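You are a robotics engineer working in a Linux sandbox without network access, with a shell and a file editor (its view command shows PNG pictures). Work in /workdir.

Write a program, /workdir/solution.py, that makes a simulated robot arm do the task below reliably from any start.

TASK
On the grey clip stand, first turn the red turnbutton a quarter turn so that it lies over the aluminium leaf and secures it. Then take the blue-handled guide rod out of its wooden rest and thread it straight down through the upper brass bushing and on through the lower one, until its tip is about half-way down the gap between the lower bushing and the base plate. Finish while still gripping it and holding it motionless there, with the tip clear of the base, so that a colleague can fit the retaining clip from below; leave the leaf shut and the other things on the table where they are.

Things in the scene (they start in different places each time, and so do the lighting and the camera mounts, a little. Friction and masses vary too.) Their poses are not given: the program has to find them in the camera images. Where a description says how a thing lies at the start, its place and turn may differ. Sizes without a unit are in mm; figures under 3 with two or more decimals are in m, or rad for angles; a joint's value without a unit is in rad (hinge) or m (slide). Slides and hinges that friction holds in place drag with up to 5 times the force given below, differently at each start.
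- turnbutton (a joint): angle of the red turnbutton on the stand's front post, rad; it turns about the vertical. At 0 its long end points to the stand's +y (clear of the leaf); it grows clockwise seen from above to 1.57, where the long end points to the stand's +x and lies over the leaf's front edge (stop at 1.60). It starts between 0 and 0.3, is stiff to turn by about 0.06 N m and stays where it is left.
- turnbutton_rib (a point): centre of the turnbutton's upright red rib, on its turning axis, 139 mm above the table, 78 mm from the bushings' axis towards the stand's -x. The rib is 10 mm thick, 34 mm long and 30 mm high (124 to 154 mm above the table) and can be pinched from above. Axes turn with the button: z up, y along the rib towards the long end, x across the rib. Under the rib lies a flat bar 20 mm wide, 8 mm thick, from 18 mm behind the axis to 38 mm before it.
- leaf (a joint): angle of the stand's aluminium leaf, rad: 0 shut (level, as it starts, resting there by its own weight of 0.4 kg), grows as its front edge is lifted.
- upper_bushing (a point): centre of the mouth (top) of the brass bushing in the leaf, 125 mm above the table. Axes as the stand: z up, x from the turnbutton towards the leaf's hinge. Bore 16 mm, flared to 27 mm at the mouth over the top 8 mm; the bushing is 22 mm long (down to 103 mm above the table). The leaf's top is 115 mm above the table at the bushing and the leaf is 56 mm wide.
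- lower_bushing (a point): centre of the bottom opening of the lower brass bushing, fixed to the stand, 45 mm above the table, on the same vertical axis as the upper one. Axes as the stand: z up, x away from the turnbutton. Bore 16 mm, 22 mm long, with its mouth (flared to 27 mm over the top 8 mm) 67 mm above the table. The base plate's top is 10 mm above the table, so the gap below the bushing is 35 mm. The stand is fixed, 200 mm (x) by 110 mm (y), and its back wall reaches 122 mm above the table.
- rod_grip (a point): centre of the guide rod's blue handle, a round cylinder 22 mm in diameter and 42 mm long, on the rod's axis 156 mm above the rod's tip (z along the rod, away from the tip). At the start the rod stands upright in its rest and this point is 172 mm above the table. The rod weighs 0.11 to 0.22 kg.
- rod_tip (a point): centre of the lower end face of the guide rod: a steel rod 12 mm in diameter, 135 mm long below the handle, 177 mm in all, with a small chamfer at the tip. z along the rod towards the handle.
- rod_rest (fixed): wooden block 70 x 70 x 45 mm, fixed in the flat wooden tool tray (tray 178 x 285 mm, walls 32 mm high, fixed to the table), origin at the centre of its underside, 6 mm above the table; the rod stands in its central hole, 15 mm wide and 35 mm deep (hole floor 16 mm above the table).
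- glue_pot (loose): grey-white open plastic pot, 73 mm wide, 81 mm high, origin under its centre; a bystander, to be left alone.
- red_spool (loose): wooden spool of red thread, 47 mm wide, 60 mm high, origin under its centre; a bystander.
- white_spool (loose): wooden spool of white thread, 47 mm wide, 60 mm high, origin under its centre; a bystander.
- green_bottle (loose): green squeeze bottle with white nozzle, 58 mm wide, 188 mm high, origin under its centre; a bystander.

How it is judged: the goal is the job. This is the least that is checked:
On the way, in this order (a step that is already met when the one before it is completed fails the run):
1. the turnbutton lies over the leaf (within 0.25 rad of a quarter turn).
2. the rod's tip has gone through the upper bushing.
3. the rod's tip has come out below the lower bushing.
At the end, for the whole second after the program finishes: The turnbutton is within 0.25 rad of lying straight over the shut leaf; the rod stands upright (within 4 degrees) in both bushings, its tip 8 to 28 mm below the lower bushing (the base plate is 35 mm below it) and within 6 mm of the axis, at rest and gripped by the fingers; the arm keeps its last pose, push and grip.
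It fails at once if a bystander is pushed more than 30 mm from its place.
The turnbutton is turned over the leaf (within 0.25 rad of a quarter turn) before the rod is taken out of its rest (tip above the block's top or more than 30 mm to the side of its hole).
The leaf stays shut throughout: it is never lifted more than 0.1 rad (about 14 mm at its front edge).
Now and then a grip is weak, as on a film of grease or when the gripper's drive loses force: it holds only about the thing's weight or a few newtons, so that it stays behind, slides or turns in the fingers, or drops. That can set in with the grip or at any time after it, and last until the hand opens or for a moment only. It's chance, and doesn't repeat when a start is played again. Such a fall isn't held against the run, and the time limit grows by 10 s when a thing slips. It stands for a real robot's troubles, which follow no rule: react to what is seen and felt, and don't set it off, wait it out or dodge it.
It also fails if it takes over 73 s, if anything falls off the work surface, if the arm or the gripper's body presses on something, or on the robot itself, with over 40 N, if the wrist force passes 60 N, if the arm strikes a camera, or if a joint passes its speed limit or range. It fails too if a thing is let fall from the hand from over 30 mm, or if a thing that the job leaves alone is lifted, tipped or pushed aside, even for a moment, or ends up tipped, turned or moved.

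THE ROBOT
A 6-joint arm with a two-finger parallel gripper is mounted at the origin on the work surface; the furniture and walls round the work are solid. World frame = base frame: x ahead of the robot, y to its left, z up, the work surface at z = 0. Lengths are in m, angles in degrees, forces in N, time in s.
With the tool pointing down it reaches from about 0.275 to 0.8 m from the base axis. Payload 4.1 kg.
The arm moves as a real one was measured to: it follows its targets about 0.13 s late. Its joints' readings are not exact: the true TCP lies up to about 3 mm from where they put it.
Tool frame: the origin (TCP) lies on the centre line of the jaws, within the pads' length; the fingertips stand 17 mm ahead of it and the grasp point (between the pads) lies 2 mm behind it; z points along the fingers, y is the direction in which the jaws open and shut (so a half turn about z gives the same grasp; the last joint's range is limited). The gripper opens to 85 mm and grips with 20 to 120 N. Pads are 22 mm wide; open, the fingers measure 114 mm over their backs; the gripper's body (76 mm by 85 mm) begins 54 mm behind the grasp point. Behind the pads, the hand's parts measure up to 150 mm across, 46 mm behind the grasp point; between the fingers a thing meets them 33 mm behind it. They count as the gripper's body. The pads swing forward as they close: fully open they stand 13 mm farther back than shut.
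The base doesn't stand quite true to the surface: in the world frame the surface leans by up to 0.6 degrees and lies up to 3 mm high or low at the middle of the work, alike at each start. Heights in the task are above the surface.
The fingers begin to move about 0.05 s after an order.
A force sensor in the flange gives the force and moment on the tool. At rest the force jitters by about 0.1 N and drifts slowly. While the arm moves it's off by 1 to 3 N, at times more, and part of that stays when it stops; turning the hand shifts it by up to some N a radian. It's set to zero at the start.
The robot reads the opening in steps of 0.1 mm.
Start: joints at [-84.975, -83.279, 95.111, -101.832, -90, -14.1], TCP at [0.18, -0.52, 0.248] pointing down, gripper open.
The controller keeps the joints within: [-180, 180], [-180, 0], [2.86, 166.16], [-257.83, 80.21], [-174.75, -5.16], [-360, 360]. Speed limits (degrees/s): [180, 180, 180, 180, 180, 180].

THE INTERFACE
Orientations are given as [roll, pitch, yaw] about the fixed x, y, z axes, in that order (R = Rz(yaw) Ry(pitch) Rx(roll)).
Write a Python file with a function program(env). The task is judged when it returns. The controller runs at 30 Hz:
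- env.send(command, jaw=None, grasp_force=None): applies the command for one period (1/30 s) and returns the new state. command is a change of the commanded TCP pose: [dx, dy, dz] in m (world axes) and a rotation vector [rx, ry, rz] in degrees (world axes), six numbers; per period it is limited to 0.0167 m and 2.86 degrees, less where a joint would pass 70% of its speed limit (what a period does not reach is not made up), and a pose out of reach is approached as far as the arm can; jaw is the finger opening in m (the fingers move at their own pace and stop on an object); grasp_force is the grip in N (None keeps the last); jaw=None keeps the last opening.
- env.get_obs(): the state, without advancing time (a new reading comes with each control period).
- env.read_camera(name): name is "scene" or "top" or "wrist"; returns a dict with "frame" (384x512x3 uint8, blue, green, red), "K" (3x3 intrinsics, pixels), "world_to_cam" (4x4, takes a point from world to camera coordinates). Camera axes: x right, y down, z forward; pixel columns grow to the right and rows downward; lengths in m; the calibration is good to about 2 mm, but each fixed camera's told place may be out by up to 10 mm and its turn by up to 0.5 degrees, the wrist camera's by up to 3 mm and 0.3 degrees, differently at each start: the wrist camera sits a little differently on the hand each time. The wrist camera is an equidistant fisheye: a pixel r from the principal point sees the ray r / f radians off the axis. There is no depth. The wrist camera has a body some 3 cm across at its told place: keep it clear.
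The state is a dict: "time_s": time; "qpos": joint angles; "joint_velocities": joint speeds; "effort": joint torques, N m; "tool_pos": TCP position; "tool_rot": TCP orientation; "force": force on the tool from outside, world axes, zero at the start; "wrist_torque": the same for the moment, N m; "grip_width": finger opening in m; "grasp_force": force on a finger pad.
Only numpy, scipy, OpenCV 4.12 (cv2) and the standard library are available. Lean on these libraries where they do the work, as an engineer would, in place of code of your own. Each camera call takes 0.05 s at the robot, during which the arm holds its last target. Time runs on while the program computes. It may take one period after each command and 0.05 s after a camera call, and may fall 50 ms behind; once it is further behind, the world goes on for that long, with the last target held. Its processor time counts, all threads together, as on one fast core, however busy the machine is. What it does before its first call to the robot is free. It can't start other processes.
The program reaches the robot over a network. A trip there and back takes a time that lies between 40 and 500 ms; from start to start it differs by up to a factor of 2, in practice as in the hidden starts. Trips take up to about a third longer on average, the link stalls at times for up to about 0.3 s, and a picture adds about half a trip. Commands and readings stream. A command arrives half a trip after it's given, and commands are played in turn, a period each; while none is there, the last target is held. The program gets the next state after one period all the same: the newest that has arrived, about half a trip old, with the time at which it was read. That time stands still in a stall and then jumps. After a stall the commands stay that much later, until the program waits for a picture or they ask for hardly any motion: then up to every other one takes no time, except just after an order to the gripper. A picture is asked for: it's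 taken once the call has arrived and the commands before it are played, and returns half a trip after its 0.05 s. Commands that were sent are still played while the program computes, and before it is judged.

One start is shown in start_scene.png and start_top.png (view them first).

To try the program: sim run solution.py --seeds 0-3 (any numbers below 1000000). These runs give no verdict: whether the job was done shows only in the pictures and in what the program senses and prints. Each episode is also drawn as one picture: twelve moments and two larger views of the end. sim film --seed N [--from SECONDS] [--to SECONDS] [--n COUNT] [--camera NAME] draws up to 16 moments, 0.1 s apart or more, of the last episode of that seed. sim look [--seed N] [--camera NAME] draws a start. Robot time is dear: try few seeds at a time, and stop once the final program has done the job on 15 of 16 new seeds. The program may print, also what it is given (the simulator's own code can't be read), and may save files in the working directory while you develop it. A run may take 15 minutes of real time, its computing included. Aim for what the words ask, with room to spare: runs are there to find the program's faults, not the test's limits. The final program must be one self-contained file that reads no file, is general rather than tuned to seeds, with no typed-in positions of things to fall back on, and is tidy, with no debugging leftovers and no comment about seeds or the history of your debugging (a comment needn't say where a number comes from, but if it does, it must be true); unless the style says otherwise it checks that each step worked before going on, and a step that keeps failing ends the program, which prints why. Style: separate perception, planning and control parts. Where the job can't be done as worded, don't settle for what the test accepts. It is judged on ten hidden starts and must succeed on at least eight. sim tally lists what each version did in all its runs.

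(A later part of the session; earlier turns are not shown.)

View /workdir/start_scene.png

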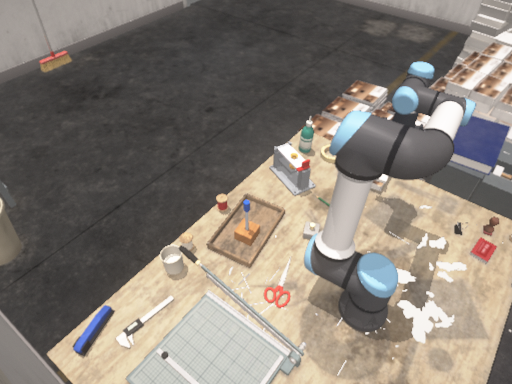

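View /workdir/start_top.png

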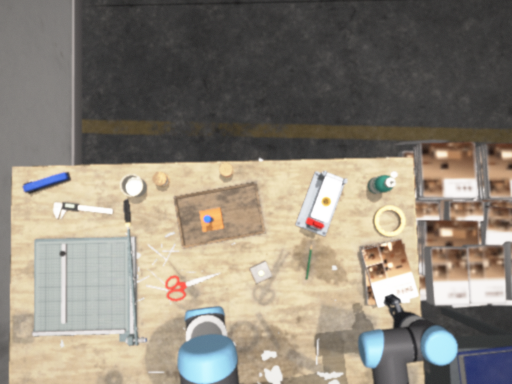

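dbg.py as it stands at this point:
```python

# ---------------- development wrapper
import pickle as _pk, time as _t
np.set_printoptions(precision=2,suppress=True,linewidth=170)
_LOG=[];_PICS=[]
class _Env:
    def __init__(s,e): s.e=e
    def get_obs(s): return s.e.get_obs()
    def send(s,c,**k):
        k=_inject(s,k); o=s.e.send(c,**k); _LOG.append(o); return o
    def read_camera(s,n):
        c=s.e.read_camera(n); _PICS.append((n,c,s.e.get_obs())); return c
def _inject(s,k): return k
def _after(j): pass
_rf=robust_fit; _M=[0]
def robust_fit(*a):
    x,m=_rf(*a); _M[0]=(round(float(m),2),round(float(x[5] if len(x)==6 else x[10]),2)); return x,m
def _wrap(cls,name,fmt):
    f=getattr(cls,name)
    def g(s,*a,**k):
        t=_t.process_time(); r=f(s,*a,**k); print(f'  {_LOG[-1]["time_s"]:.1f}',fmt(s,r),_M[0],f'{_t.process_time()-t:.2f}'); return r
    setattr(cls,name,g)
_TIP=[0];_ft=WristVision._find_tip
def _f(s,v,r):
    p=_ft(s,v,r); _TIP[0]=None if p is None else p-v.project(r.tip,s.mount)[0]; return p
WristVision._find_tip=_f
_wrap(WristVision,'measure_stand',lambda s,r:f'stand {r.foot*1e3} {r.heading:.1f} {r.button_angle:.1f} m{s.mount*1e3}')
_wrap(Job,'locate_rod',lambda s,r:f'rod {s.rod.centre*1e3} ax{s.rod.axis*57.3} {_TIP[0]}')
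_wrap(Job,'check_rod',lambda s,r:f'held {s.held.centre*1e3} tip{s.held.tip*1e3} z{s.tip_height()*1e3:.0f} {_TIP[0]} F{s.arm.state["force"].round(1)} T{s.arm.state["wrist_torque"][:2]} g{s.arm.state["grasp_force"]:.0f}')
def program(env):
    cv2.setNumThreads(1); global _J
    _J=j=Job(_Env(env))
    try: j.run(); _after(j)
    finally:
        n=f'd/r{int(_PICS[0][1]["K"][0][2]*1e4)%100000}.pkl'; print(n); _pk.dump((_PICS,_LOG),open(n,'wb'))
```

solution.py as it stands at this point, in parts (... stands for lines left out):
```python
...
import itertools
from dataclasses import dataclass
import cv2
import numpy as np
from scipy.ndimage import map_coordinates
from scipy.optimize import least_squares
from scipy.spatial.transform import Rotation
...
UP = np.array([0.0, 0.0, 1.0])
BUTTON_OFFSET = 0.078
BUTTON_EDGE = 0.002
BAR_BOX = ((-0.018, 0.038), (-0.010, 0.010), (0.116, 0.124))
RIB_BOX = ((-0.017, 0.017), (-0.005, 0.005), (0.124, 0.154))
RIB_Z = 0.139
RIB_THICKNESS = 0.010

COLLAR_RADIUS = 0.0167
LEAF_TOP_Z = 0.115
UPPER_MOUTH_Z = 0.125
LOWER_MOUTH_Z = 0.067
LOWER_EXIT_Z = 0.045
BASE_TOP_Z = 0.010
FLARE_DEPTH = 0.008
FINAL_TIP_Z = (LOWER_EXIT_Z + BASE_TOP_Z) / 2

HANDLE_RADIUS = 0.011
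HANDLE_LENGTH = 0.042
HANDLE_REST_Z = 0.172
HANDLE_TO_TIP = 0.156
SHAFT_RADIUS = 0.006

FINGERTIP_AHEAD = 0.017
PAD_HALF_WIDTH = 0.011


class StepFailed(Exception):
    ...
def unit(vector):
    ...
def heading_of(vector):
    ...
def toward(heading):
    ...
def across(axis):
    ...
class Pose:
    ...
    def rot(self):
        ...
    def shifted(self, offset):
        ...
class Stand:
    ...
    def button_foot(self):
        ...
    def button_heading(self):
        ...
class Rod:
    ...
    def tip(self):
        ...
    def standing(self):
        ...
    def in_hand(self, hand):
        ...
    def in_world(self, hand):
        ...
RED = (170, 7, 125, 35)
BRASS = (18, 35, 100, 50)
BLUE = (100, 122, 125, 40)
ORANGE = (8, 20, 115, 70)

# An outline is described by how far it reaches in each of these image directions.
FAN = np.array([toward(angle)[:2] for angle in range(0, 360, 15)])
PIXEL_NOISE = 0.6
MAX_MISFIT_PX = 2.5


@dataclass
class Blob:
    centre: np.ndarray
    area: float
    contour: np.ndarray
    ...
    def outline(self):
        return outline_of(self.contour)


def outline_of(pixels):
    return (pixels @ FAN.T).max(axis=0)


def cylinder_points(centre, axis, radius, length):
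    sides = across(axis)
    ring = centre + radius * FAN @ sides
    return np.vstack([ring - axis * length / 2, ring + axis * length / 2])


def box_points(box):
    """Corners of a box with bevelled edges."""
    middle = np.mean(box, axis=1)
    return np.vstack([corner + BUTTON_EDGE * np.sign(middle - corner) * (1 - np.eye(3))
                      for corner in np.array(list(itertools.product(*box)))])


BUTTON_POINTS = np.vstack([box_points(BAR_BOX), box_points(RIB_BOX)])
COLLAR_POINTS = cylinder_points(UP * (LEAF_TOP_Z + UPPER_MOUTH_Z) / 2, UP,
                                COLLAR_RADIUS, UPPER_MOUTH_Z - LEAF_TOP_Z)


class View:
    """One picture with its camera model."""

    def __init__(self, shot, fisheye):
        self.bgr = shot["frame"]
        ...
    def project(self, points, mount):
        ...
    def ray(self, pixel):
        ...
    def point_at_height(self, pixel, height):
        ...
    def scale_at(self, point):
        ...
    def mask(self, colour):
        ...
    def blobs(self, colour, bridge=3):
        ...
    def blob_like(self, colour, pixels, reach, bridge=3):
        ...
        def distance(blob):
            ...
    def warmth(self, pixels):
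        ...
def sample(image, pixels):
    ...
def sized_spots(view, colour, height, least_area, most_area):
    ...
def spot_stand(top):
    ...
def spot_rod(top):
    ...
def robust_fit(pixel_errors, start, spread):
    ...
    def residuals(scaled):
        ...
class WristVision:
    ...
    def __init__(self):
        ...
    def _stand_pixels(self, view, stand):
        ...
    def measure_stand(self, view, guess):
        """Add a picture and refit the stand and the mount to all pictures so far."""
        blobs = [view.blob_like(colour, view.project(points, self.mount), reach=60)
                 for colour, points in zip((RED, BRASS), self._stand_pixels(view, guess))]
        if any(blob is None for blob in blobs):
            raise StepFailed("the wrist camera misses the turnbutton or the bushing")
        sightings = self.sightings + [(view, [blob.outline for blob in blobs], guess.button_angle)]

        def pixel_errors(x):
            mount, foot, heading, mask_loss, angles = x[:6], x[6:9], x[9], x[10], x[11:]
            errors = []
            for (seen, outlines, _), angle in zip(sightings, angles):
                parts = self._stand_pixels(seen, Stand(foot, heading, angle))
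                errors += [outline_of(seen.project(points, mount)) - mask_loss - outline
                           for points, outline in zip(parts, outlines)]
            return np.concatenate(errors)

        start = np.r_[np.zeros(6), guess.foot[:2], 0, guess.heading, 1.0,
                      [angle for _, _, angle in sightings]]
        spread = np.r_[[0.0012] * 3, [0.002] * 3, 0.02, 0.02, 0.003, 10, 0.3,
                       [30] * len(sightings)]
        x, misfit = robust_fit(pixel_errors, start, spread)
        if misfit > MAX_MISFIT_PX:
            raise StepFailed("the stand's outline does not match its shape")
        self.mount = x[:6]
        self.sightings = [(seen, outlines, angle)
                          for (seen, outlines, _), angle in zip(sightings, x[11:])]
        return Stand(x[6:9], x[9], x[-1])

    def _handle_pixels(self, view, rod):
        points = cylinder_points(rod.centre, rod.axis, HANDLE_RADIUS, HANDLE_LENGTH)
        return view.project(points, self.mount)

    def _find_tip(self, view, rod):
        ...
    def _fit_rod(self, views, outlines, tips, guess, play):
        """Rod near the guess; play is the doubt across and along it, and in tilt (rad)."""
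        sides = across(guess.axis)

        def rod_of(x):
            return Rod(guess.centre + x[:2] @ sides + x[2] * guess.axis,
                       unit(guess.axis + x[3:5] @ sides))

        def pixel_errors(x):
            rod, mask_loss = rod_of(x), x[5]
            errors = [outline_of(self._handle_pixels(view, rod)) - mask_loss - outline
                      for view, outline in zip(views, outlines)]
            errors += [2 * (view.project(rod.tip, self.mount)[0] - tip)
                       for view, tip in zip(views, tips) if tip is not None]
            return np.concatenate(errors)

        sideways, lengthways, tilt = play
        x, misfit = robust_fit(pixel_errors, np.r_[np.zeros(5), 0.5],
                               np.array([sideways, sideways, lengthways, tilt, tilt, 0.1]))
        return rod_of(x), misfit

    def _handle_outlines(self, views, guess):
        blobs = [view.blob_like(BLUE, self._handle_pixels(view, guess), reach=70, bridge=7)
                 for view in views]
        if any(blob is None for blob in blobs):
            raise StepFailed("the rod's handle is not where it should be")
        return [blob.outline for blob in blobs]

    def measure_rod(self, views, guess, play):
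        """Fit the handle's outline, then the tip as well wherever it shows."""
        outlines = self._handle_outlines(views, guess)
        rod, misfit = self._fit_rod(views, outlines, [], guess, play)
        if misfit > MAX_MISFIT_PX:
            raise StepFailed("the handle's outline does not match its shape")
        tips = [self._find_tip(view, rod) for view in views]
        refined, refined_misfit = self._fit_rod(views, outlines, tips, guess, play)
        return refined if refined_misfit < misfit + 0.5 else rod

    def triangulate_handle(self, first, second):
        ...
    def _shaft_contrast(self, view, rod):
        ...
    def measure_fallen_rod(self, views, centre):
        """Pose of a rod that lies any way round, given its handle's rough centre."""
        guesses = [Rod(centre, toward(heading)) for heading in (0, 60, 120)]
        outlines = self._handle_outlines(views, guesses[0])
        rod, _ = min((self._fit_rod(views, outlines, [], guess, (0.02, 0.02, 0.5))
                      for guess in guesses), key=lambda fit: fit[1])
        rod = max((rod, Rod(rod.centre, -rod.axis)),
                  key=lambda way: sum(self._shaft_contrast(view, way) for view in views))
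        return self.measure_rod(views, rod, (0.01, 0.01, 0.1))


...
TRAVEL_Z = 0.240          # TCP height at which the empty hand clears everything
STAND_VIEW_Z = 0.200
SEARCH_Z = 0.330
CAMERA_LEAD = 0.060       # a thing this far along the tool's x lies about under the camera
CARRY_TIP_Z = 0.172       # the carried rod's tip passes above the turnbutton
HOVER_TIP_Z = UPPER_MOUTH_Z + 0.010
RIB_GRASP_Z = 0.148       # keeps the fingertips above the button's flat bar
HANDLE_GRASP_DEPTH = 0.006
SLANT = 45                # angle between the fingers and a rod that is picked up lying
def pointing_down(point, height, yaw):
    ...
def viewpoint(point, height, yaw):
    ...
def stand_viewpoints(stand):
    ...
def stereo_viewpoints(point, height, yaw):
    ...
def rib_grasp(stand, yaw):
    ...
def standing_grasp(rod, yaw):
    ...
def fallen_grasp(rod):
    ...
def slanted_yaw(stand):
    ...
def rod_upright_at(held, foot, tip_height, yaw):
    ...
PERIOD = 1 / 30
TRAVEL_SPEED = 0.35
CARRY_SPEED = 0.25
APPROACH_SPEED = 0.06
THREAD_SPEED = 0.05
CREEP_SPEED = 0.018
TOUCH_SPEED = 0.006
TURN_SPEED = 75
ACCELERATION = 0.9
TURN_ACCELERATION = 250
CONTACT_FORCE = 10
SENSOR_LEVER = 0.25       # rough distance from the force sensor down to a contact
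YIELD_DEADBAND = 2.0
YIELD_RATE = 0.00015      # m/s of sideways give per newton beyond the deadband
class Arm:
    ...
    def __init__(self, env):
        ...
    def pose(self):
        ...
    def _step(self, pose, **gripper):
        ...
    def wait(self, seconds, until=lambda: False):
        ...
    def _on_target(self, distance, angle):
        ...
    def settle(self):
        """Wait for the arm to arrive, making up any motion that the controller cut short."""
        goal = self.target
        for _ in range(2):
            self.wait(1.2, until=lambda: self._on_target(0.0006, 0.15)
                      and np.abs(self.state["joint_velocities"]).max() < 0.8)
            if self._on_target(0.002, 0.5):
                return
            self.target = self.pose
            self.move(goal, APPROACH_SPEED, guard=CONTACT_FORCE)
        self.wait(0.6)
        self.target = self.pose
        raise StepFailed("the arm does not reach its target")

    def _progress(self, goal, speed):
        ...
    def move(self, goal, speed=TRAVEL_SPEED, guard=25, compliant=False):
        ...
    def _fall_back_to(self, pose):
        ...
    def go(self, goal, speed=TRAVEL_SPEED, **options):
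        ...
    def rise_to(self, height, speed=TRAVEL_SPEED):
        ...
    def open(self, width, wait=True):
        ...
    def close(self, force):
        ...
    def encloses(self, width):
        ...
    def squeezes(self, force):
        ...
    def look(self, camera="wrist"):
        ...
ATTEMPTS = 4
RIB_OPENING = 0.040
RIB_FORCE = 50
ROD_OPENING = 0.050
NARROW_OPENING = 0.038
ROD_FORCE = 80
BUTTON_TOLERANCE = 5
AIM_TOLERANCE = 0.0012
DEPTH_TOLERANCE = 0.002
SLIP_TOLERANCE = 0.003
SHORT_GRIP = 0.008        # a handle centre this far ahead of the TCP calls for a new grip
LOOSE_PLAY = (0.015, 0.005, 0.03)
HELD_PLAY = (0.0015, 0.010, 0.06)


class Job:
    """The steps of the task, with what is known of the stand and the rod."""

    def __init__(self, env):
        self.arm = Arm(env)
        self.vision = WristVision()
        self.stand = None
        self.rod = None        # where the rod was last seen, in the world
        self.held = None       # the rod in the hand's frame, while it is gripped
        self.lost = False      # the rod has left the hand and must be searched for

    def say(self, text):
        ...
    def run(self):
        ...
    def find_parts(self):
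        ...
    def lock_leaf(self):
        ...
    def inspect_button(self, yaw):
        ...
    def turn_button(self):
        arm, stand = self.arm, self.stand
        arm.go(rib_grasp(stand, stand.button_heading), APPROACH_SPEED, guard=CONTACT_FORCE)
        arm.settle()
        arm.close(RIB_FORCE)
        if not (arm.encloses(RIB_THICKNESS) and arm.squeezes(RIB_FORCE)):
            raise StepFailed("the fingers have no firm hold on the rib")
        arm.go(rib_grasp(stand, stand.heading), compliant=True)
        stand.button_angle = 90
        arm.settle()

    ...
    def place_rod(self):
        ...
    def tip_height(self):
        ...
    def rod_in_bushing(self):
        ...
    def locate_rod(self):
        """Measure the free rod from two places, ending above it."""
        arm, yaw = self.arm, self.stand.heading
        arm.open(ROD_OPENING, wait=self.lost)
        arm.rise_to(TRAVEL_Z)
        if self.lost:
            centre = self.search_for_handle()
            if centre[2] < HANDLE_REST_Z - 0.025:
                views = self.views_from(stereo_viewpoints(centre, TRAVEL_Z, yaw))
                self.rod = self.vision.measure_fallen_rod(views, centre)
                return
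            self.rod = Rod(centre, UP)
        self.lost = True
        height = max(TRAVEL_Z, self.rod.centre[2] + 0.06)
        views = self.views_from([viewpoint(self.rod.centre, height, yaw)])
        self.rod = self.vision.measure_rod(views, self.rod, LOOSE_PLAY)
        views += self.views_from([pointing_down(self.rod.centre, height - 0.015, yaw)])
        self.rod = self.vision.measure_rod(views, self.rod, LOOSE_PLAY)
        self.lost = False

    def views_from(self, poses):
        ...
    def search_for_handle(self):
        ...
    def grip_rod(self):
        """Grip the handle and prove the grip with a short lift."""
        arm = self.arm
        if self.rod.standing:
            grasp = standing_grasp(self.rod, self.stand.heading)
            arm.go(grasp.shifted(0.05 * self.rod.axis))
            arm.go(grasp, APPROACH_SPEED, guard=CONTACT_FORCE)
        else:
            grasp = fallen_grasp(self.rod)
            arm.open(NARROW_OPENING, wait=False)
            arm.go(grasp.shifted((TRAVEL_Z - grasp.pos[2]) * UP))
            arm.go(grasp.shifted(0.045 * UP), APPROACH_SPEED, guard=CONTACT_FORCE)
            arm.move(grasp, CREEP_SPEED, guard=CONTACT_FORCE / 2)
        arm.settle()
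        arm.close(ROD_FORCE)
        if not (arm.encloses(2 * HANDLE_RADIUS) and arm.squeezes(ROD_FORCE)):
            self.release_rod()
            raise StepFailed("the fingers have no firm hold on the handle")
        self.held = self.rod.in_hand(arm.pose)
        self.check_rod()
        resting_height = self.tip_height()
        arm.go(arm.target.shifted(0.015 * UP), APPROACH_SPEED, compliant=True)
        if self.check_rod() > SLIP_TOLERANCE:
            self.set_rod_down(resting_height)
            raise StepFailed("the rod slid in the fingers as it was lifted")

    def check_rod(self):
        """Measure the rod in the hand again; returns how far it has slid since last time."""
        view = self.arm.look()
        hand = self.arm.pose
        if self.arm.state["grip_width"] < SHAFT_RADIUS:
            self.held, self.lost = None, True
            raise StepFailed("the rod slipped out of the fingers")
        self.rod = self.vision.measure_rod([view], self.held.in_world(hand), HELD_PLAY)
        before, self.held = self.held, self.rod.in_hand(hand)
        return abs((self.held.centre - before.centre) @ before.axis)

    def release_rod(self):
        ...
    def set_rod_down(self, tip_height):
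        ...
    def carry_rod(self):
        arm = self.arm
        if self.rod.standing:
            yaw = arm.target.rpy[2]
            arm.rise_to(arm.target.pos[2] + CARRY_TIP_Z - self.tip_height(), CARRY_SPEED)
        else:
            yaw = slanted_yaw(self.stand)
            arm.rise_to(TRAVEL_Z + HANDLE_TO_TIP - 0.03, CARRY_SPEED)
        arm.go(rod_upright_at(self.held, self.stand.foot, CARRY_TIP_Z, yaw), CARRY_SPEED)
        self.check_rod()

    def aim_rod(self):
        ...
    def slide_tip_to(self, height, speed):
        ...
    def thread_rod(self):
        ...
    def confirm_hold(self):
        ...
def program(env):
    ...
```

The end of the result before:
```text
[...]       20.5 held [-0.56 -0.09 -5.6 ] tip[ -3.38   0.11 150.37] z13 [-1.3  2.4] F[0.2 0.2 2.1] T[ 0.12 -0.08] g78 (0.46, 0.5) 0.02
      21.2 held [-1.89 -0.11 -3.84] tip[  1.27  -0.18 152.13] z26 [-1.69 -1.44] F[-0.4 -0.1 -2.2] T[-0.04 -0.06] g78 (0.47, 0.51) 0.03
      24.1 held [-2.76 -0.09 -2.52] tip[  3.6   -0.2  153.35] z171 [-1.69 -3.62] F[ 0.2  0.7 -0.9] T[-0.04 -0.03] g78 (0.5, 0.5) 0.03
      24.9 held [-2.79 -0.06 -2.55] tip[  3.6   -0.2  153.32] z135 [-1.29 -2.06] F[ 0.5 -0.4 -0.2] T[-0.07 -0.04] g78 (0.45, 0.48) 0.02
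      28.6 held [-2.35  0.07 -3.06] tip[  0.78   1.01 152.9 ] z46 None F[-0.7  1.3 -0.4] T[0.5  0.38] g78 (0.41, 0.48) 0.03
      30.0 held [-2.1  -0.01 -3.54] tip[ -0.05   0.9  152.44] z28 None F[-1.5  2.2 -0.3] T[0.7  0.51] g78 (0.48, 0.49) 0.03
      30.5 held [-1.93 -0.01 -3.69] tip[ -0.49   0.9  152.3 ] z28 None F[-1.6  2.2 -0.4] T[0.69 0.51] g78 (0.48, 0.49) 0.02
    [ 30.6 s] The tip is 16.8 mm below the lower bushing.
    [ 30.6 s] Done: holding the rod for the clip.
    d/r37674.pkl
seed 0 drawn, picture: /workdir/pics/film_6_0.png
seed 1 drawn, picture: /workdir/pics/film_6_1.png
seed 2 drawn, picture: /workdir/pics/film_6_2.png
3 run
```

```bash
cd /workdir; sed -i 's|_PICS\[0\]\[1\]\["K"\]\[0\]\[2\]\*1e4|abs(_PICS[0][1]["world_to_cam"][0][3])*1e7|' dbg.py; cat > t2.py <<'E'
from solution import *
import pickle,sys
np.set_printoptions(precision=2,suppress=True,linewidth=170)
P,L=pickle.load(open('d/r37674.pkl','rb'))
print([round(p[2]['time_s'],1) for p in P])
V=[View(p[1],p[0]=='wrist') for p in P]
w=WristVision(); s=spot_stand(V[0])
for i in (1,2,3,4):
    if i==4: s.button_angle=90
    s=w.measure_stand(V[i],s)
ims=[]
for i in (-9,-8,-7,-6,-5,-4):
    o=P[i][2]; hand=Pose(o['tool_pos'],o['tool_rot']); v=V[i]
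    g=Rod(np.array([0,0,-.006 if i>-8 else hand.pos[2]-.168]),-UP).in_world(hand)
    if i==-9: g.centre=g.centre+hand.rot.apply([.06,0,0])
    ol=w._handle_outlines([v],g)
    for play in (HELD_PLAY,(.005,.01,.001)):
        r,m=w._fit_rod([v],ol,[],g,play); h=r.in_hand(hand); t=w._find_tip(v,r)
        print(i,o['tool_rot'],h.centre*1e3,h.tip*1e3,m.round(2),t,v.project(r.tip,w.mount))
    im=cv2.resize(v.bgr,None,fx=6,fy=6,interpolation=cv2.INTER_NEAREST)
    def dot(p,c): cv2.circle(im,tuple(((p+.5)*6).astype(int)),2,c,-1)
    for p in w._handle_pixels(v,r): dot(p,(0,255,255))
    for p in v.project(cylinder_points(r.tip,r.axis,.006,0),w.mount): dot(p,(0,255,0))
    if t is not None: dot(t,(0,0,255))
    y=110 if i==-9 else 160
    ims.append(im[y*6:(y+165)*6,228*6:304*6])
cv2.imwrite('m.png',np.hstack([ims[k] for k in (1,3,4,5)]))
E
python3 t2.py
```

View /workdir/m.png

```text
[0.2, 2.2, 4.2, 5.1, 9.9, 12.1, 13.0, 15.0, 15.7, 17.6, 18.5, 20.7, 21.4, 24.2, 25.0, 28.8, 30.1, 30.6]
-9 [-180.     -0.    -54.41] [60.26  0.25 79.57] [ 56.93  -2.2  235.51] 0.22 None [[256.67 120.33]]
-9 [-180.     -0.    -54.41] [60.44  0.62 80.53] [ 60.43   0.62 236.53] 0.29 None [[259.01 117.41]]
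-8 [180.     0.   -54.41] [-1.31  0.88 61.69] [ -4.96   0.72 217.64] 0.42 [258.95 173.92] [[259.23 173.42]]
-8 [180.     0.   -54.41] [-2.78  1.   65.04] [ -2.79   0.99 221.04] 0.41 [258.86 173.93] [[259.42 170.99]]
-7 [179.91   1.96 -54.41] [-1.16 -0.01 -4.75] [ -1.31   1.26 151.25] 0.4 [259.28 187.66] [[260.61 185.57]]
-7 [179.91   1.96 -54.41] [-1.32 -0.07 -4.55] [ -1.32  -0.04 151.45] 0.46 [259.27 187.69] [[259.27 185.53]]
-6 [179.88   1.99 -54.41] [-1.34 -0.04 -4.58] [ -0.18   1.33 151.41] 0.42 [258.95 182.81] [[260.7  184.43]]
-6 [179.88   1.99 -54.41] [-1.18 -0.12 -4.82] [ -1.17  -0.08 151.18] 0.5 [258.83 182.82] [[259.24 185.49]]
-5 [179.97   1.18 -54.41] [-1.12 -0.05 -4.78] [ -1.21   1.38 151.21] 0.4 [258.99 179.94] [[260.76 185.44]]
-5 [179.97   1.18 -54.41] [-1.28 -0.12 -4.58] [ -1.27  -0.08 151.42] 0.48 [258.96 179.96] [[259.23 185.46]]
-4 [179.95   2.36 -54.41] [-1.21 -0.03 -4.72] [ -0.81   1.07 151.27] 0.41 [259.08 180.03] [[260.41 185.03]]
-4 [179.95   2.36 -54.41] [-1.19 -0.1  -4.76] [ -1.19  -0.08 151.24] 0.46 [258.98 180.17] [[259.23 185.42]]
```

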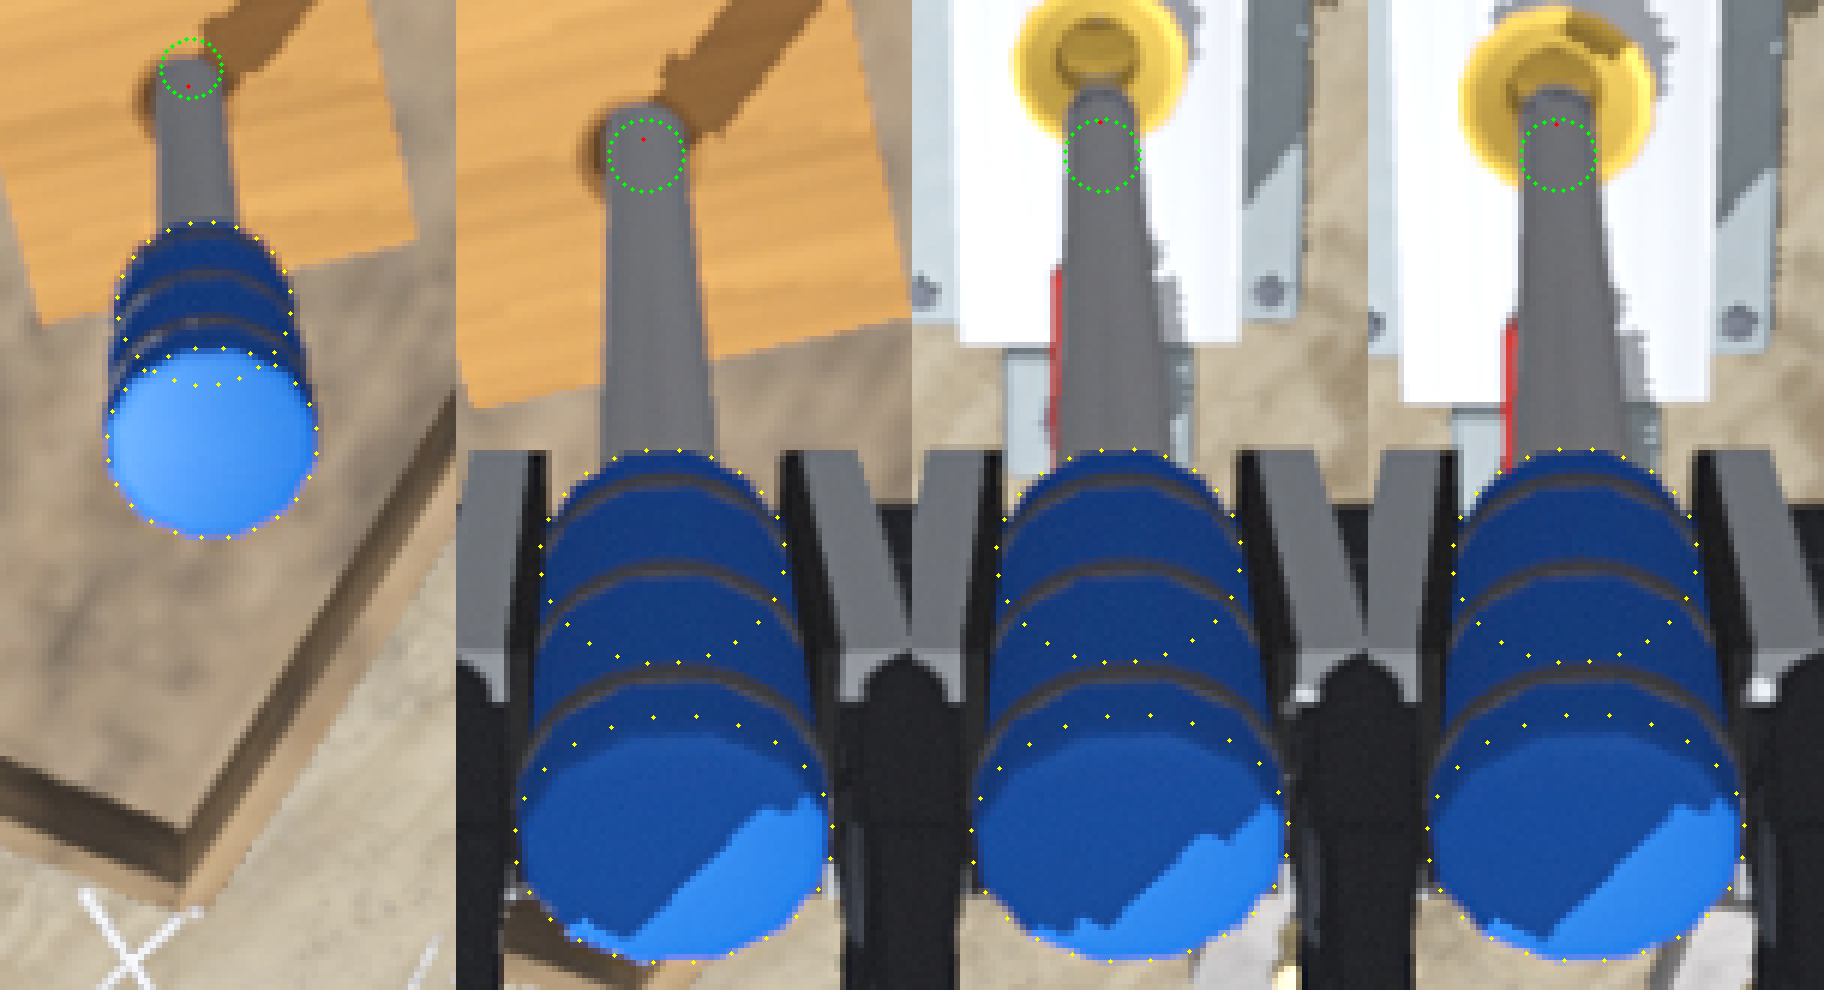

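```bash
cd /workdir; cat > t3.py <<'E'
from solution import *
import pickle,sys
np.set_printoptions(precision=2,suppress=True,linewidth=170)
t,S1,l=pickle.load(open('d/p1.pkl','rb')); _,S2,l=pickle.load(open('d/p2.pkl','rb'))
V1=[View(p[1],1) for p in S1];V2=[View(p[1],1) for p in S2]
w=WristVision(); s=spot_stand(View(t,0))
for i in (0,1,2,4,5,3): s=w.measure_stand(V1[i],s); print(s.foot*1e3,w.mount*1e3)
for v,ol,a in w.sightings:
    for pts,o in zip(w._stand_pixels(v,Stand(s.foot,s.heading,a)),ol): print((outline_of(v.project(pts,w.mount))-o).round(1))
vs=[V1[6],V1[7],V2[3],V2[4],V2[5]]
g=Rod(np.array([.4917,-.0255,.171]),UP)
ol=w._handle_outlines(vs,g)
def pts(x): 
    c=x[:3]; r=HANDLE_RADIUS
    return np.vstack([cylinder_points(c+UP*z,UP,rr,0)[:24] for z,rr in ((.021,r-x[3]),(.021-x[3],r),(-.021+x[4],r),(-.021,r-x[4]))])
def res(x): return np.concatenate([outline_of(v.project(pts(x),w.mount))-x[5]-o for v,o in zip(vs,ol)])
for same in (0,1):
    f=least_squares(lambda x:np.r_[res(x),same*1e5*(x[3]-x[4])],np.r_[g.centre,.001,.001,.8],x_scale='jac'); print(f.x*1e3,f.fun.std()); print(f.fun[:-1].reshape(-1,24).round(1))
hand=Pose(S2[5][2]['tool_pos'],S2[5][2]['tool_rot']); h=Rod(f.x[:3],UP).in_hand(hand); print(h.centre*1e3)
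for i in (6,7,8,9):
    r=h.in_world(Pose(S2[i][2]['tool_pos'],S2[i][2]['tool_rot'])); print(w._find_tip(V2[i],r),V2[i].project(r.tip,w.mount))
E
python3 t3.py
```

```text
[ 517.65 -348.91   -1.61] [-0.01  0.06 -0.25  0.09 -0.16 -0.04]
[ 517.56 -351.41   -1.5 ] [ 0.01 -1.97 -0.85  1.43 -0.02 -0.04]
[ 517.71 -351.38   -1.28] [-0.13 -2.11 -0.85  0.72 -0.28 -0.12]
[ 517.43 -351.06   -1.04] [-0.23 -1.41 -0.6   1.98  0.36  1.09]
[ 517.46 -350.98   -1.14] [-0.34 -1.52 -0.65  1.52  0.67  0.97]
[ 517.45 -351.     -1.  ] [-0.23 -1.54 -0.63  1.41 -0.01  1.41]
[2.  1.7 1.3 1.6 1.9 1.3 1.3 1.1 1.  1.3 0.9 0.9 1.2 0.7 0.5 0.9 1.3 0.7 1.7 1.3 1.  1.3 1.1 0.6]
[1.4 1.1 0.6 1.  0.9 0.9 1.1 0.6 0.8 0.8 0.7 0.7 0.7 0.7 0.9 0.8 0.4 0.9 1.3 0.6 0.9 1.4 1.1 1. ]
[1.9 1.1 1.6 2.  1.2 1.4 1.5 1.9 1.8 1.3 1.1 1.5 1.7 1.2 1.5 1.4 1.1 1.4 1.6 1.5 1.6 1.2 0.5 0.8]
[1.4 0.8 0.8 0.9 0.5 0.9 0.3 0.6 0.4 0.7 0.7 0.5 1.4 0.7 0.7 0.6 0.6 0.9 0.9 0.9 0.5 1.2 1.1 0.6]
[1.5 1.  1.3 1.7 0.9 1.2 1.3 1.1 1.5 1.4 1.3 1.6 1.9 1.2 1.5 1.2 1.1 1.5 1.5 1.  1.4 1.6 0.7 0.9]
[1.8 1.3 1.  1.5 1.4 1.  1.1 0.7 0.6 0.4 1.8 2.3 2.8 3.2 3.4 3.7 2.7 1.9 1.6 0.5 0.6 1.  0.9 0.9]
[1.5 1.6 1.5 1.7 1.6 1.9 1.5 1.6 1.7 1.2 1.  1.2 1.4 1.2 1.4 1.3 1.2 1.3 1.3 1.5 1.6 1.3 1.2 1.4]
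[1.4 1.7 1.8 1.5 1.6 1.1 1.5 0.9 0.5 0.9 0.6 1.1 1.  1.5 1.7 1.5 1.5 0.9 0.1 0.5 0.9 1.3 1.2 1.4]
[1.8 0.7 1.3 1.1 0.6 1.3 1.8 1.8 1.8 1.7 1.5 1.4 1.1 1.2 1.7 1.8 1.6 1.7 1.6 1.3 1.5 1.2 0.3 0.7]
[1.6 0.8 0.6 0.6 0.6 0.7 0.6 0.9 0.7 1.1 0.7 0.3 1.2 0.7 0.7 0.8 1.  1.3 0.9 1.1 1.1 1.4 1.3 0.8]
[1.2 1.  1.8 1.5 1.3 1.8 2.2 1.4 1.4 0.9 1.1 0.6 0.7 0.7 1.1 1.2 0.9 1.2 1.4 1.  1.4 1.3 1.2 1.1]
[1.2 1.6 1.6 1.8 1.7 1.4 1.3 1.1 1.3 1.3 1.1 2.5 3.9 4.1 4.5 4.8 4.8 4.  3.3 2.1 1.1 0.6 0.4 0.7]
[ 491.61  -25.65  169.41   -0.1     2.13 1391.92] 0.42068688400067705
[[ 0.1 -0.1  0.4  0.1 -0.1 -0.4  0.2 -0.2 -0.3 -0.1 -0.3 -0.3 -0.5 -0.2  0.3  0.7 -0.4 -0.7 -0.  -0.3  0.2  0.8  0.6  0.1]
 [ 0.3 -0.   0.3  0.2  0.2 -0.   0.2 -0.3  0.4 -0.  -0.5 -0.6 -0.1 -0.5 -0.6 -0.2 -0.1 -0.2 -0.3 -0.2  0.1 -0.1  0.3  0.3]
 [ 0.5  0.   0.4  0.6 -0.  -0.6 -0.1 -0.6 -0.2 -0.1 -0.2 -0.4  0.2 -0.6  0.2  0.5 -0.6 -0.6  0.3 -0.1  0.5  1.3  0.8  0.2]
 [ 0.1 -0.6 -0.1 -0.3 -0.1 -0.3 -0.  -0.   0.2  0.5  0.9  0.8  0.5  0.5  0.5  0.3  0.2 -0.3  0.5 -0.4  0.2  0.   0.7 -0.4]
 [-0.7 -0.8 -0.5 -0.3 -0.2 -0.2  0.8  0.2  0.1  0.9 -0.2  0.   0.2 -0.6 -0.4  0.1  0.1 -0.4 -0.5 -0.7  0.2  0.2  0.5 -0.9]]
[ 491.59  -25.61  170.54    1.1     1.1  1286.83] 0.42410533483450535
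[[ 0.1 -0.1  0.4  0.1 -0.  -0.4  0.3 -0.1 -0.3 -0.1 -0.3 -0.4 -0.6 -0.1  0.4  0.7 -0.4 -0.6  0.  -0.3  0.2  0.9  0.7  0.2]
 [ 0.3 -0.1  0.3  0.2  0.2  0.   0.2 -0.3  0.4 -0.  -0.6 -0.7 -0.2 -0.4 -0.5 -0.1 -0.1 -0.1 -0.3 -0.2  0.2 -0.2  0.2  0.2]
 [ 0.4  0.   0.4  0.6  0.  -0.6 -0.  -0.6 -0.2 -0.1 -0.2 -0.4  0.1 -0.5  0.3  0.5 -0.5 -0.6  0.4 -0.   0.5  1.3  0.8  0.3]
 [-0.  -0.7 -0.2 -0.3 -0.1 -0.3  0.  -0.   0.2  0.4  0.8  0.7  0.4  0.6  0.5  0.2  0.2 -0.4  0.4 -0.4  0.2  0.   0.7 -0.3]
 [-0.8 -0.8 -0.6 -0.3 -0.2 -0.1  0.9  0.2  0.1  0.8 -0.2 -0.1  0.1 -0.5 -0.4  0.1  0.1 -0.4 -0.6 -0.8  0.2  0.2  0.5 -0.8]]
[-0.02  0.27 -4.34]
[258.64 184.23] [[259.34 183.93]]
[258.53 184.74] [[259.34 183.93]]
[258.69 184.42] [[259.33 183.92]]
[258.75 184.5 ] [[259.33 183.92]]
```

```bash
cd /workdir; python3 - <<'E'
s=open('solution.py').read()
def rep(a,b):
    global s
    assert s.count(a)==1,a
    s=s.replace(a,b)
rep('''def cylinder_points(centre, axis, radius, length):
    sides = across(axis)
    ring = centre + radius * FAN @ sides
    return np.vstack([ring - axis * length / 2, ring + axis * length / 2])
''','''def turned_points(origin, axis, profile):
    """Points on a body of revolution, given as (place along the axis, radius) pairs."""
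    ring = FAN @ across(axis)
    return np.vstack([origin + along * axis + radius * ring for along, radius in profile])
''')
rep('''COLLAR_POINTS = cylinder_points(UP * (LEAF_TOP_Z + UPPER_MOUTH_Z) / 2, UP,
                                COLLAR_RADIUS, UPPER_MOUTH_Z - LEAF_TOP_Z)
''','''COLLAR_POINTS = turned_points(np.zeros(3), UP, COLLAR_PROFILE)
''')
rep('''COLLAR_RADIUS = 0.0167
LEAF_TOP_Z = 0.115
''','''COLLAR_PROFILE = ((0.125, 0.0167),)
''')
rep('HANDLE_LENGTH = 0.042\n','HANDLE_PROFILE = ((-0.021, 0.0099), (-0.0199, 0.011), (0.0199, 0.011), (0.021, 0.0099))\n')
rep('''        points = cylinder_points(rod.centre, rod.axis, HANDLE_RADIUS, HANDLE_LENGTH)
        return view.project(points, self.mount)''','''        return view.project(turned_points(rod.centre, rod.axis, HANDLE_PROFILE), self.mount)''')
rep('np.r_[np.zeros(5), 0.5]','np.r_[np.zeros(5), MASK_LOSS_PX]')
rep('guess.heading, 1.0,','guess.heading, MASK_LOSS_PX,')
rep('PIXEL_NOISE = 0.6\n','PIXEL_NOISE = 0.6\nMASK_LOSS_PX = 1.2        # a colour mask ends about this far inside the true outline\n')
rep('''    def measure_rod(self, views, guess, play):
        """Fit the handle's outline, then the tip as well wherever it shows."""''','''    def measure_rod(self, views, guess, play, tip_free=False):
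        """Fit the handle's outline, and the tip too if it is out of any hole and shows."""''')
rep('''        tips = [self._find_tip(view, rod) for view in views]
''','''        if not tip_free:
            return rod
        tips = [self._find_tip(view, rod) for view in views]
''')
rep('(0.01, 0.01, 0.1))','(0.01, 0.01, 0.1), tip_free=True)')
open('solution.py','w').write(s)
E
cat > t4.py <<'E'
import solution
from solution import *
import pickle,sys
np.set_printoptions(precision=2,suppress=True,linewidth=170)
t,S1,l=pickle.load(open('d/p1.pkl','rb'))
V1=[View(p[1],1) for p in S1]
rf=solution.robust_fit
def r2(*a):
    global M; M=rf(*a); return M
solution.robust_fit=r2
for prof in [((.125,.0167),),((.124,.0169),),((.123,.017),),((.122,.0171),),((.121,.0172),),((.125,.0168),(.122,.0168)),((.125,.0168),(.12,.0168)),((.125,.0168),(.115,.0135))]:
    solution.COLLAR_POINTS=turned_points(np.zeros(3),UP,prof)
    w=WristVision(); s=spot_stand(View(t,0))
    for i in (0,1,2,4,5,3): s=w.measure_stand(V1[i],s)
    print(prof,s.foot*1e3,w.mount*1e3,M[0][10].round(2),M[1].round(3))
E
python3 t4.py
```

```text
((0.125, 0.0167),) [ 517.43 -350.72   -1.77] [-0.4  -1.29 -0.69  1.91  0.88  1.81] 0.89 0.431
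((0.124, 0.0169),) [ 517.42 -350.83   -1.43] [-0.34 -1.29 -0.63  2.1   0.6   1.71] 1.03 0.374
((0.123, 0.017),) [ 517.42 -350.95   -1.13] [-0.23 -1.29 -0.58  2.31  0.04  1.4 ] 1.09 0.38
((0.122, 0.0171),) [ 517.42 -351.08   -0.84] [-0.11 -1.3  -0.53  2.53 -0.52  1.1 ] 1.16 0.406
((0.121, 0.0172),) [ 517.42 -351.2    -0.56] [ 0.   -1.3  -0.49  2.74 -1.07  0.82] 1.22 0.448
((0.125, 0.0168), (0.122, 0.0168)) [ 517.41 -350.83   -1.33] [-0.35 -1.41 -0.65  1.59  0.57  2.1 ] 1.11 0.354
((0.125, 0.0168), (0.12, 0.0168)) [ 517.41 -350.9    -1.15] [-0.3  -1.46 -0.63  1.49  0.31  2.02] 1.18 0.399
((0.125, 0.0168), (0.115, 0.0135)) [ 517.42 -350.75   -1.6 ] [-0.35 -1.28 -0.65  1.99  0.66  2.  ] 1.01 0.386
```

```bash
cd /workdir; cat > ed.py <<'E'
def rep(a,b,f='solution.py'):
    s=open(f).read(); assert s.count(a)==1,(s.count(a),a); open(f,'w').write(s.replace(a,b))
E
python3 - <<'E'
from ed import rep
rep('((0.125, 0.0167),)','((0.122, 0.0168), (0.125, 0.0168))')
rep('HANDLE_TO_TIP = 0.156\n','REST_HOLE_MIDDLE_Z = 0.033\nHANDLE_TO_TIP = 0.156\n')
rep('''LOOSE_PLAY = (0.015, 0.005, 0.03)
HELD_PLAY = (0.0015, 0.010, 0.06)
''','''
# How far the rod may be from where it is expected: across, along, and in tilt (rad).
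STANDING_PLAY = (0.015, 0.005, 0.002)
GUIDED_PLAY = (0.0003, 0.010, 0.002)
HANGING_PLAY = (0.001, 0.010, 0.1)
''')
rep('''        self.held = None       # the rod in''','''        self.rest = None       # middle of the hole in the wooden rest
        self.held = None       # the rod in''')
rep('''        self.rod = self.vision.measure_rod(views, self.rod, LOOSE_PLAY)
        views +=''','''        self.measure_standing_rod(views)
        views +=''')
rep('''        self.rod = self.vision.measure_rod(views, self.rod, LOOSE_PLAY)
        self.lost = False
''','''        self.measure_standing_rod(views)
        self.lost = False
        if self.rest is None:
            self.rest = self.rod.centre - (HANDLE_REST_Z - REST_HOLE_MIDDLE_Z) * UP

    def measure_standing_rod(self, views):
        """The handle is seen; the rod's lean follows from the hole that it stands in."""
        self.rod = self.vision.measure_rod(views, self.rod, STANDING_PLAY)
        for hole in (self.rest, self.stand.foot + (UPPER_MOUTH_Z + LOWER_EXIT_Z) / 2 * UP):
            if hole is not None and np.linalg.norm((self.rod.centre - hole)[:2]) < 0.025:
                self.rod.axis = unit(self.rod.centre - hole)
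''')
rep('''    def check_rod(self):''','''    def check_rod(self, tip_free=False):''')
rep('''        self.rod = self.vision.measure_rod([view], self.held.in_world(hand), HELD_PLAY)
''','''        self.rod = self.vision.measure_rod([view], self.held.in_world(hand),
                                           HANGING_PLAY if tip_free else GUIDED_PLAY, tip_free)
''')
rep('''CARRY_TIP_Z, yaw), CARRY_SPEED)
        self.check_rod()''','''CARRY_TIP_Z, yaw), CARRY_SPEED)
        self.check_rod(tip_free=True)''')
rep('''guard=CONTACT_FORCE)
            self.check_rod()''','''guard=CONTACT_FORCE)
            self.check_rod(tip_free=True)''')
rep('''        self.check_rod()
        resting_height''','''        lying = not self.rod.standing
        self.check_rod(tip_free=lying)
        resting_height''')
rep('if self.check_rod() > SLIP','if self.check_rod(tip_free=lying) > SLIP')
E
cat solution.py dbg.py > dev.py; sim run dev.py --seeds 3-8 | grep -v "^      [0-5]\.. stand"
```

```text
seed 3: ran (25.59 s)
  peaks (forces smoothed over 0.04 s; joint_speed as a share of its limit): {'wrist_N': 4.12, 'joint_speed': 0.44}
  printed:
      9.4 stand [ 510.98 -357.58   -1.35] -23.3 89.8 m[ 0.52 -0.07 -0.25  0.25 -0.85  2.73] (0.35, 1.0) 0.03
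    [  9.6 s] The turnbutton lies over the leaf, at 90 degrees.
      12.4 rod [515.72 -82.76 170.38] ax[ 0.06 -0.03 57.3 ] 0 (0.29, 1.23) 0.10
      14.4 held [-0.07  0.07 -5.91] tip[ -0.21  -0.07 150.09] z16 0 F[-1.4  0.5  1.5] T[0.06 0.13] g78 (0.45, 1.18) 0.01
      15.2 held [ 0.03  0.07 -5.99] tip[ -0.13  -0.17 150.01] z31 0 F[-1.2 -0.7 -2.6] T[-0.01  0.01] g78 (0.47, 1.17) 0.02
      17.9 held [ 0.59  0.08 -6.86] tip[ -0.33  -0.03 149.13] z173 [-0.8 -1.2] F[-0.4  1.  -2.1] T[ 0.01 -0.  ] g78 (0.33, 1.18) 0.03
      18.7 held [ 0.82  0.11 -7.34] tip[ -0.38  -0.05 148.66] z135 [-0.8 -1.3] F[-1.1  0.8 -2. ] T[0.01 0.02] g78 (0.28, 1.19) 0.03
      22.4 held [ 0.84  0.1  -7.37] tip[ -0.38  -0.14 148.63] z45 [-0.8 -1.3] F[-1.2  0.3 -1.2] T[0.01 0.02] g78 (0.43, 1.18) 0.02
      23.7 held [ 0.85  0.09 -7.47] tip[ -0.39  -0.18 148.52] z28 [-0.8 -1.3] F[-0.9  0.7 -1.6] T[0.01 0.03] g78 (0.34, 1.19) 0.02
      24.1 held [ 0.88  0.07 -7.42] tip[ -0.38  -0.25 148.57] z28 [-0.8 -1.3] F[-1.2  0.6 -1.8] T[0.01 0.02] g78 (0.38, 1.18) 0.01
    [ 24.3 s] The tip is 17.4 mm below the lower bushing.
    [ 24.3 s] Done: holding the rod for the clip.
    d/r43571.pkl
seed 4: ran (26.64 s)
  peaks (forces smoothed over 0.04 s; joint_speed as a share of its limit): {'wrist_N': 4.99, 'joint_speed': 0.46}
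  printed:
      10.1 stand [ 500.87 -349.14   -4.09] -54.7 89.9 m[ 0.61  0.42 -0.56 -0.04 -0.88  2.85] (0.41, 1.17) 0.03
    [ 10.2 s] The turnbutton lies over the leaf, at 90 degrees.
      13.2 rod [488.3  -41.48 167.06] ax[ 0.04 -0.07 57.3 ] 0 (0.48, 1.28) 0.10
      15.2 held [-0.13  0.08 -5.95] tip[ -0.26   0.1  150.05] z15 0 F[ 1.3 -0.5  3. ] T[ 0.1  -0.06] g78 (0.49, 1.21) 0.01
      15.9 held [-0.06  0.02 -6.02] tip[ -0.21   0.   149.98] z30 0 F[ 0.6 -0.5 -2.1] T[-0.01 -0.05] g78 (0.46, 1.18) 0.02
      18.8 held [-0.03  0.14 -6.  ] tip[ -0.75   0.04 150.  ] z172 [-0.41 -4.09] F[ 0.7  0.6 -1.2] T[ 0.02 -0.01] g78 (0.47, 1.21) 0.03
      19.7 held [ 0.03  0.19 -6.07] tip[ -0.87  -0.01 149.92] z135 [-0.37 -4.33] F[ 1.1  0.6 -1.3] T[ 0.03 -0.04] g78 (0.43, 1.21) 0.02
      23.3 held [ 0.09  0.11 -6.23] tip[ -0.84  -0.1  149.77] z45 [-0.37 -4.33] F[ 0.7 -0.4 -0.6] T[-0.   -0.01] g78 (0.43, 1.18) 0.02
      24.7 held [ 0.2   0.14 -6.5 ] tip[ -0.74  -0.09 149.49] z28 [-0.37 -4.33] F[ 1.4  0.1 -1.2] T[ 0.01 -0.04] g78 (0.36, 1.17) 0.02
      25.2 held [ 0.35  0.13 -6.57] tip[ -0.59  -0.13 149.42] z28 [-0.37 -4.33] F[ 1.2  0.3 -1.7] T[ 0.01 -0.05] g78 (0.37, 1.17) 0.01
    [ 25.3 s] The tip is 17.2 mm below the lower bushing.
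    [ 25.3 s] Done: holding the rod for the clip.
    d/r57839.pkl
seed 5: ran (25.83 s)
  peaks (forces smoothed over 0.04 s; joint_speed as a share of its limit): {'wrist_N': 6.03, 'joint_speed': 0.45}
  printed:
      9.7 stand [ 514.94 -338.42   -3.33] -41.9 90.0 m[-0.22  1.69 -0.05 -0.82 -1.15  0.06] (0.41, 0.99) 0.03
    [  9.8 s] The turnbutton lies over the leaf, at 90 degrees.
      12.6 rod [479.08 -45.54 168.68] ax[ 0.08 -0.05 57.3 ] 0 (0.42, 1.27) 0.09
      14.6 held [-0.08  0.09 -5.32] tip[ -0.19   0.17 150.68] z15 0 F[-0.8 -0.9  2.9] T[0.1  0.08] g78 (0.39, 1.2) 0.02
      15.4 held [-0.09  0.1  -5.32] tip[ -0.24   0.21 150.68] z30 0 F[-0.6 -0.6 -2.4] T[-0.07  0.05] g78 (0.4, 1.2) 0.02
      18.1 held [ 0.26 -0.   -5.93] tip[ -0.69  -0.05 150.07] z173 [-0.05 -1.18] F[-1.  -1.3 -1.7] T[-0.08  0.06] g78 (0.34, 1.19) 0.03
      19.0 held [ 0.41  0.04 -6.3 ] tip[ -0.68  -0.   149.69] z135 [-0.25 -0.5 ] F[-0.6 -1.3 -1.1] T[-0.02  0.05] g78 (0.38, 1.2) 0.03
      22.6 held [ 0.34  0.02 -6.16] tip[ -0.79  -0.05 149.83] z45 [-0.25 -0.5 ] F[-0.9 -0.6 -1.4] T[-0.    0.06] g78 (0.41, 1.22) 0.02
      23.9 held [ 0.4  -0.   -6.37] tip[ -0.73  -0.05 149.62] z28 [-0.25 -0.5 ] F[-0.8 -1.5 -1.8] T[-0.07  0.05] g78 (0.29, 1.19) 0.02
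      24.4 held [ 0.43  0.01 -6.33] tip[ -0.71  -0.01 149.66] z28 [-0.25 -0.5 ] F[-1.  -1.8 -1.7] T[-0.07  0.05] g78 (0.3, 1.2) 0.01
    [ 24.5 s] The tip is 17.3 mm below the lower bushing.
    [ 24.5 s] Done: holding the rod for the clip.
    d/r82168.pkl
seed 6: ran (27.18 s)
  peaks (forces smoothed over 0.04 s; joint_speed as a share of its limit): {'wrist_N': 3.92, 'joint_speed': 0.44}
  printed:
      9.7 stand [ 501.85 -392.66   -0.47] -36.2 89.6 m[-0.42 -0.23 -0.15  0.68 -0.76  1.74] (0.44, 1.01) 0.02
    [  9.8 s] The turnbutton lies over the leaf, at 90 degrees.
      13.1 rod [491.95 -22.54 170.96] ax[ 0.09 -0.08 57.3 ] 0 (0.35, 1.24) 0.11
      15.3 held [ 0.22 -0.01 -6.34] tip[  0.18  -0.01 149.66] z16 0 F[-3.   0.2  3.6] T[-0.    0.28] g78 (0.45, 1.11) 0.01
      16.2 held [ 0.36  0.05 -6.43] tip[  0.32   0.04 149.57] z31 0 F[-2.7  0.  -1.6] T[-0.01  0.08] g78 (0.34, 1.16) 0.02
      19.3 held [ 0.62 -0.03 -6.86] tip[ -0.12  -0.03 149.14] z172 [-0.37 -2.62] F[-2.   0.9 -0.7] T[0.02 0.08] g78 (0.31, 1.19) 0.03
      20.1 held [ 0.86  0.02 -7.24] tip[ -0.25  -0.09 148.75] z135 [-0.56 -2.36] F[-2.4  0.6 -1.2] T[0.02 0.1 ] g78 (0.31, 1.19) 0.03
      23.9 held [ 0.85  0.03 -7.31] tip[ -0.29  -0.06 148.69] z45 [-0.56 -2.36] F[-1.9 -0.2 -2.1] T[0.   0.05] g78 (0.3, 1.19) 0.02
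      25.2 held [ 0.87  0.   -7.34] tip[ -0.3   -0.09 148.65] z28 [-0.56 -2.36] F[-2.2  0.5 -0.6] T[0.01 0.13] g78 (0.28, 1.19) 0.02
      25.7 held [ 0.88 -0.   -7.29] tip[ -0.3   -0.09 148.7 ] z27 [-0.56 -2.36] F[-2.5  0.7 -0.6] T[0.01 0.12] g78 (0.28, 1.19) 0.01
    [ 25.9 s] The tip is 17.5 mm below the lower bushing.
    [ 25.9 s] Done: holding the rod for the clip.
    d/r19701.pkl
seed 7: ran (26.76 s)
  peaks (forces smoothed over 0.04 s; joint_speed as a share of its limit): {'wrist_N': 3.52, 'joint_speed': 0.45}
  printed:
      9.9 stand [ 494.01 -326.15   -2.11] -45.7 90.1 m[ 1.54 -0.36 -0.46  0.28 -2.    2.52] (0.42, 0.95) 0.03
    [ 10.0 s] The turnbutton lies over the leaf, at 90 degrees.
      13.2 rod [492.52   3.58 168.84] ax[ 0.09 -0.05 57.3 ] 0 (0.34, 1.21) 0.14
      15.2 held [ 0.23  0.08 -6.6 ] tip[  0.18   0.09 149.4 ] z16 0 F[-0.8 -0.   2.3] T[0.05 0.1 ] g78 (0.56, 1.11) 0.01
      16.0 held [ 0.44  0.07 -6.79] tip[  0.38   0.05 149.21] z31 0 F[-0.8  0.5 -1.9] T[0.   0.02] g78 (0.53, 1.13) 0.02
      18.9 held [ 1.25 -0.02 -7.94] tip[ -0.1   -0.04 148.05] z173 [ 0.83 -3.44] F[-0.5  0.4 -1.9] T[0.01 0.02] g78 (0.46, 1.17) 0.03
      19.8 held [ 1.68  0.01 -8.63] tip[ -0.27  -0.04 147.36] z136 [ 0.06 -3.31] F[-0.7  0.7 -1.3] T[0.04 0.03] g78 (0.45, 1.17) 0.03
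      23.4 held [ 1.61 -0.04 -8.63] tip[ -0.42  -0.13 147.36] z45 [ 0.06 -3.31] F[-1.7  0.9 -1.9] T[0.02 0.05] g78 (0.39, 1.19) 0.02
      24.8 held [ 1.68 -0.02 -8.92] tip[ -0.39  -0.1  147.07] z28 [ 0.06 -3.31] F[ 0.2  0.7 -1. ] T[0.01 0.  ] g78 (0.34, 1.17) 0.02
      25.3 held [ 1.67 -0.03 -8.85] tip[ -0.44  -0.16 147.14] z28 [ 0.06 -3.31] F[ 0.   0.4 -0.6] T[ 0.01 -0.  ] g78 (0.33, 1.18) 0.01
    [ 25.4 s] The tip is 17.3 mm below the lower bushing.
    [ 25.4 s] Done: holding the rod for the clip.
    d/r63065.pkl
seed 8: ran (27.6 s)
  peaks (forces smoothed over 0.04 s; joint_speed as a share of its limit): {'wrist_N': 3.04, 'joint_speed': 0.43}
  printed:
      9.9 stand [ 517.94 -352.47   -1.72] -10.3 90.1 m[ 1.57 -0.83 -0.53  0.11 -2.56 -0.9 ] (0.37, 1.01) 0.03
    [ 10.1 s] The turnbutton lies over the leaf, at 90 degrees.
      13.4 rod [488.91  13.47 169.4 ] ax[ 0.1  -0.05 57.3 ] 0 (0.38, 1.24) 0.14
      15.5 held [ 0.07 -0.07 -6.02] tip[ -0.01  -0.13 149.98] z15 0 F[ 4.3 -0.3  2.6] T[-0.16  0.15] g78 (0.46, 1.14) 0.01
      16.2 held [ 0.28 -0.09 -6.19] tip[  0.2   -0.21 149.81] z30 0 F[ 4.1 -0.2 -2.3] T[-0.01 -0.02] g78 (0.45, 1.13) 0.02
      19.5 held [ 0.96 -0.14 -7.22] tip[ -0.13   0.09 148.77] z173 [ 0.45 -2.18] F[ 4.7  1.3 -1.4] T[-0.01  0.01] g78 (0.42, 1.17) 0.04
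      20.4 held [ 1.2  -0.16 -7.69] tip[ -0.17   0.06 148.31] z135 [ 1.75 -2.  ] F[ 4.1 -0.6 -1.5] T[-0.    0.02] g78 (0.41, 1.18) 0.03
      24.1 held [ 1.12 -0.14 -7.62] tip[ -0.3   -0.03 148.37] z45 [ 1.75 -2.  ] F[ 5.1  0.1 -2. ] T[-0.01  0.01] g78 (0.39, 1.2) 0.02
      25.5 held [ 1.14 -0.15 -7.71] tip[ -0.31  -0.15 148.28] z28 [ 1.75 -2.  ] F[ 4.5  0.1 -1.4] T[0.01 0.01] g78 (0.34, 1.18) 0.02
      26.0 held [ 1.16 -0.16 -7.68] tip[ -0.33  -0.25 148.31] z28 [ 1.75 -2.  ] F[ 4.5  0.2 -1.5] T[-0.01  0.  ] g78 (0.33, 1.18) 0.01
    [ 26.3 s] The tip is 17.4 mm below the lower bushing.
    [ 26.3 s] Done: holding the rod for the clip.
    d/r51818.pkl
seed 3 drawn, picture: /workdir/pics/film_12_3.png
seed 4 drawn, picture: /workdir/pics/film_12_4.png
seed 5 drawn, picture: /workdir/pics/film_12_5.png
seed 6 drawn, picture: /workdir/pics/film_12_6.png
seed 7 drawn, picture: /workdir/pics/film_12_7.png
seed 8 drawn, picture: /workdir/pics/film_12_8.png
6 run
```

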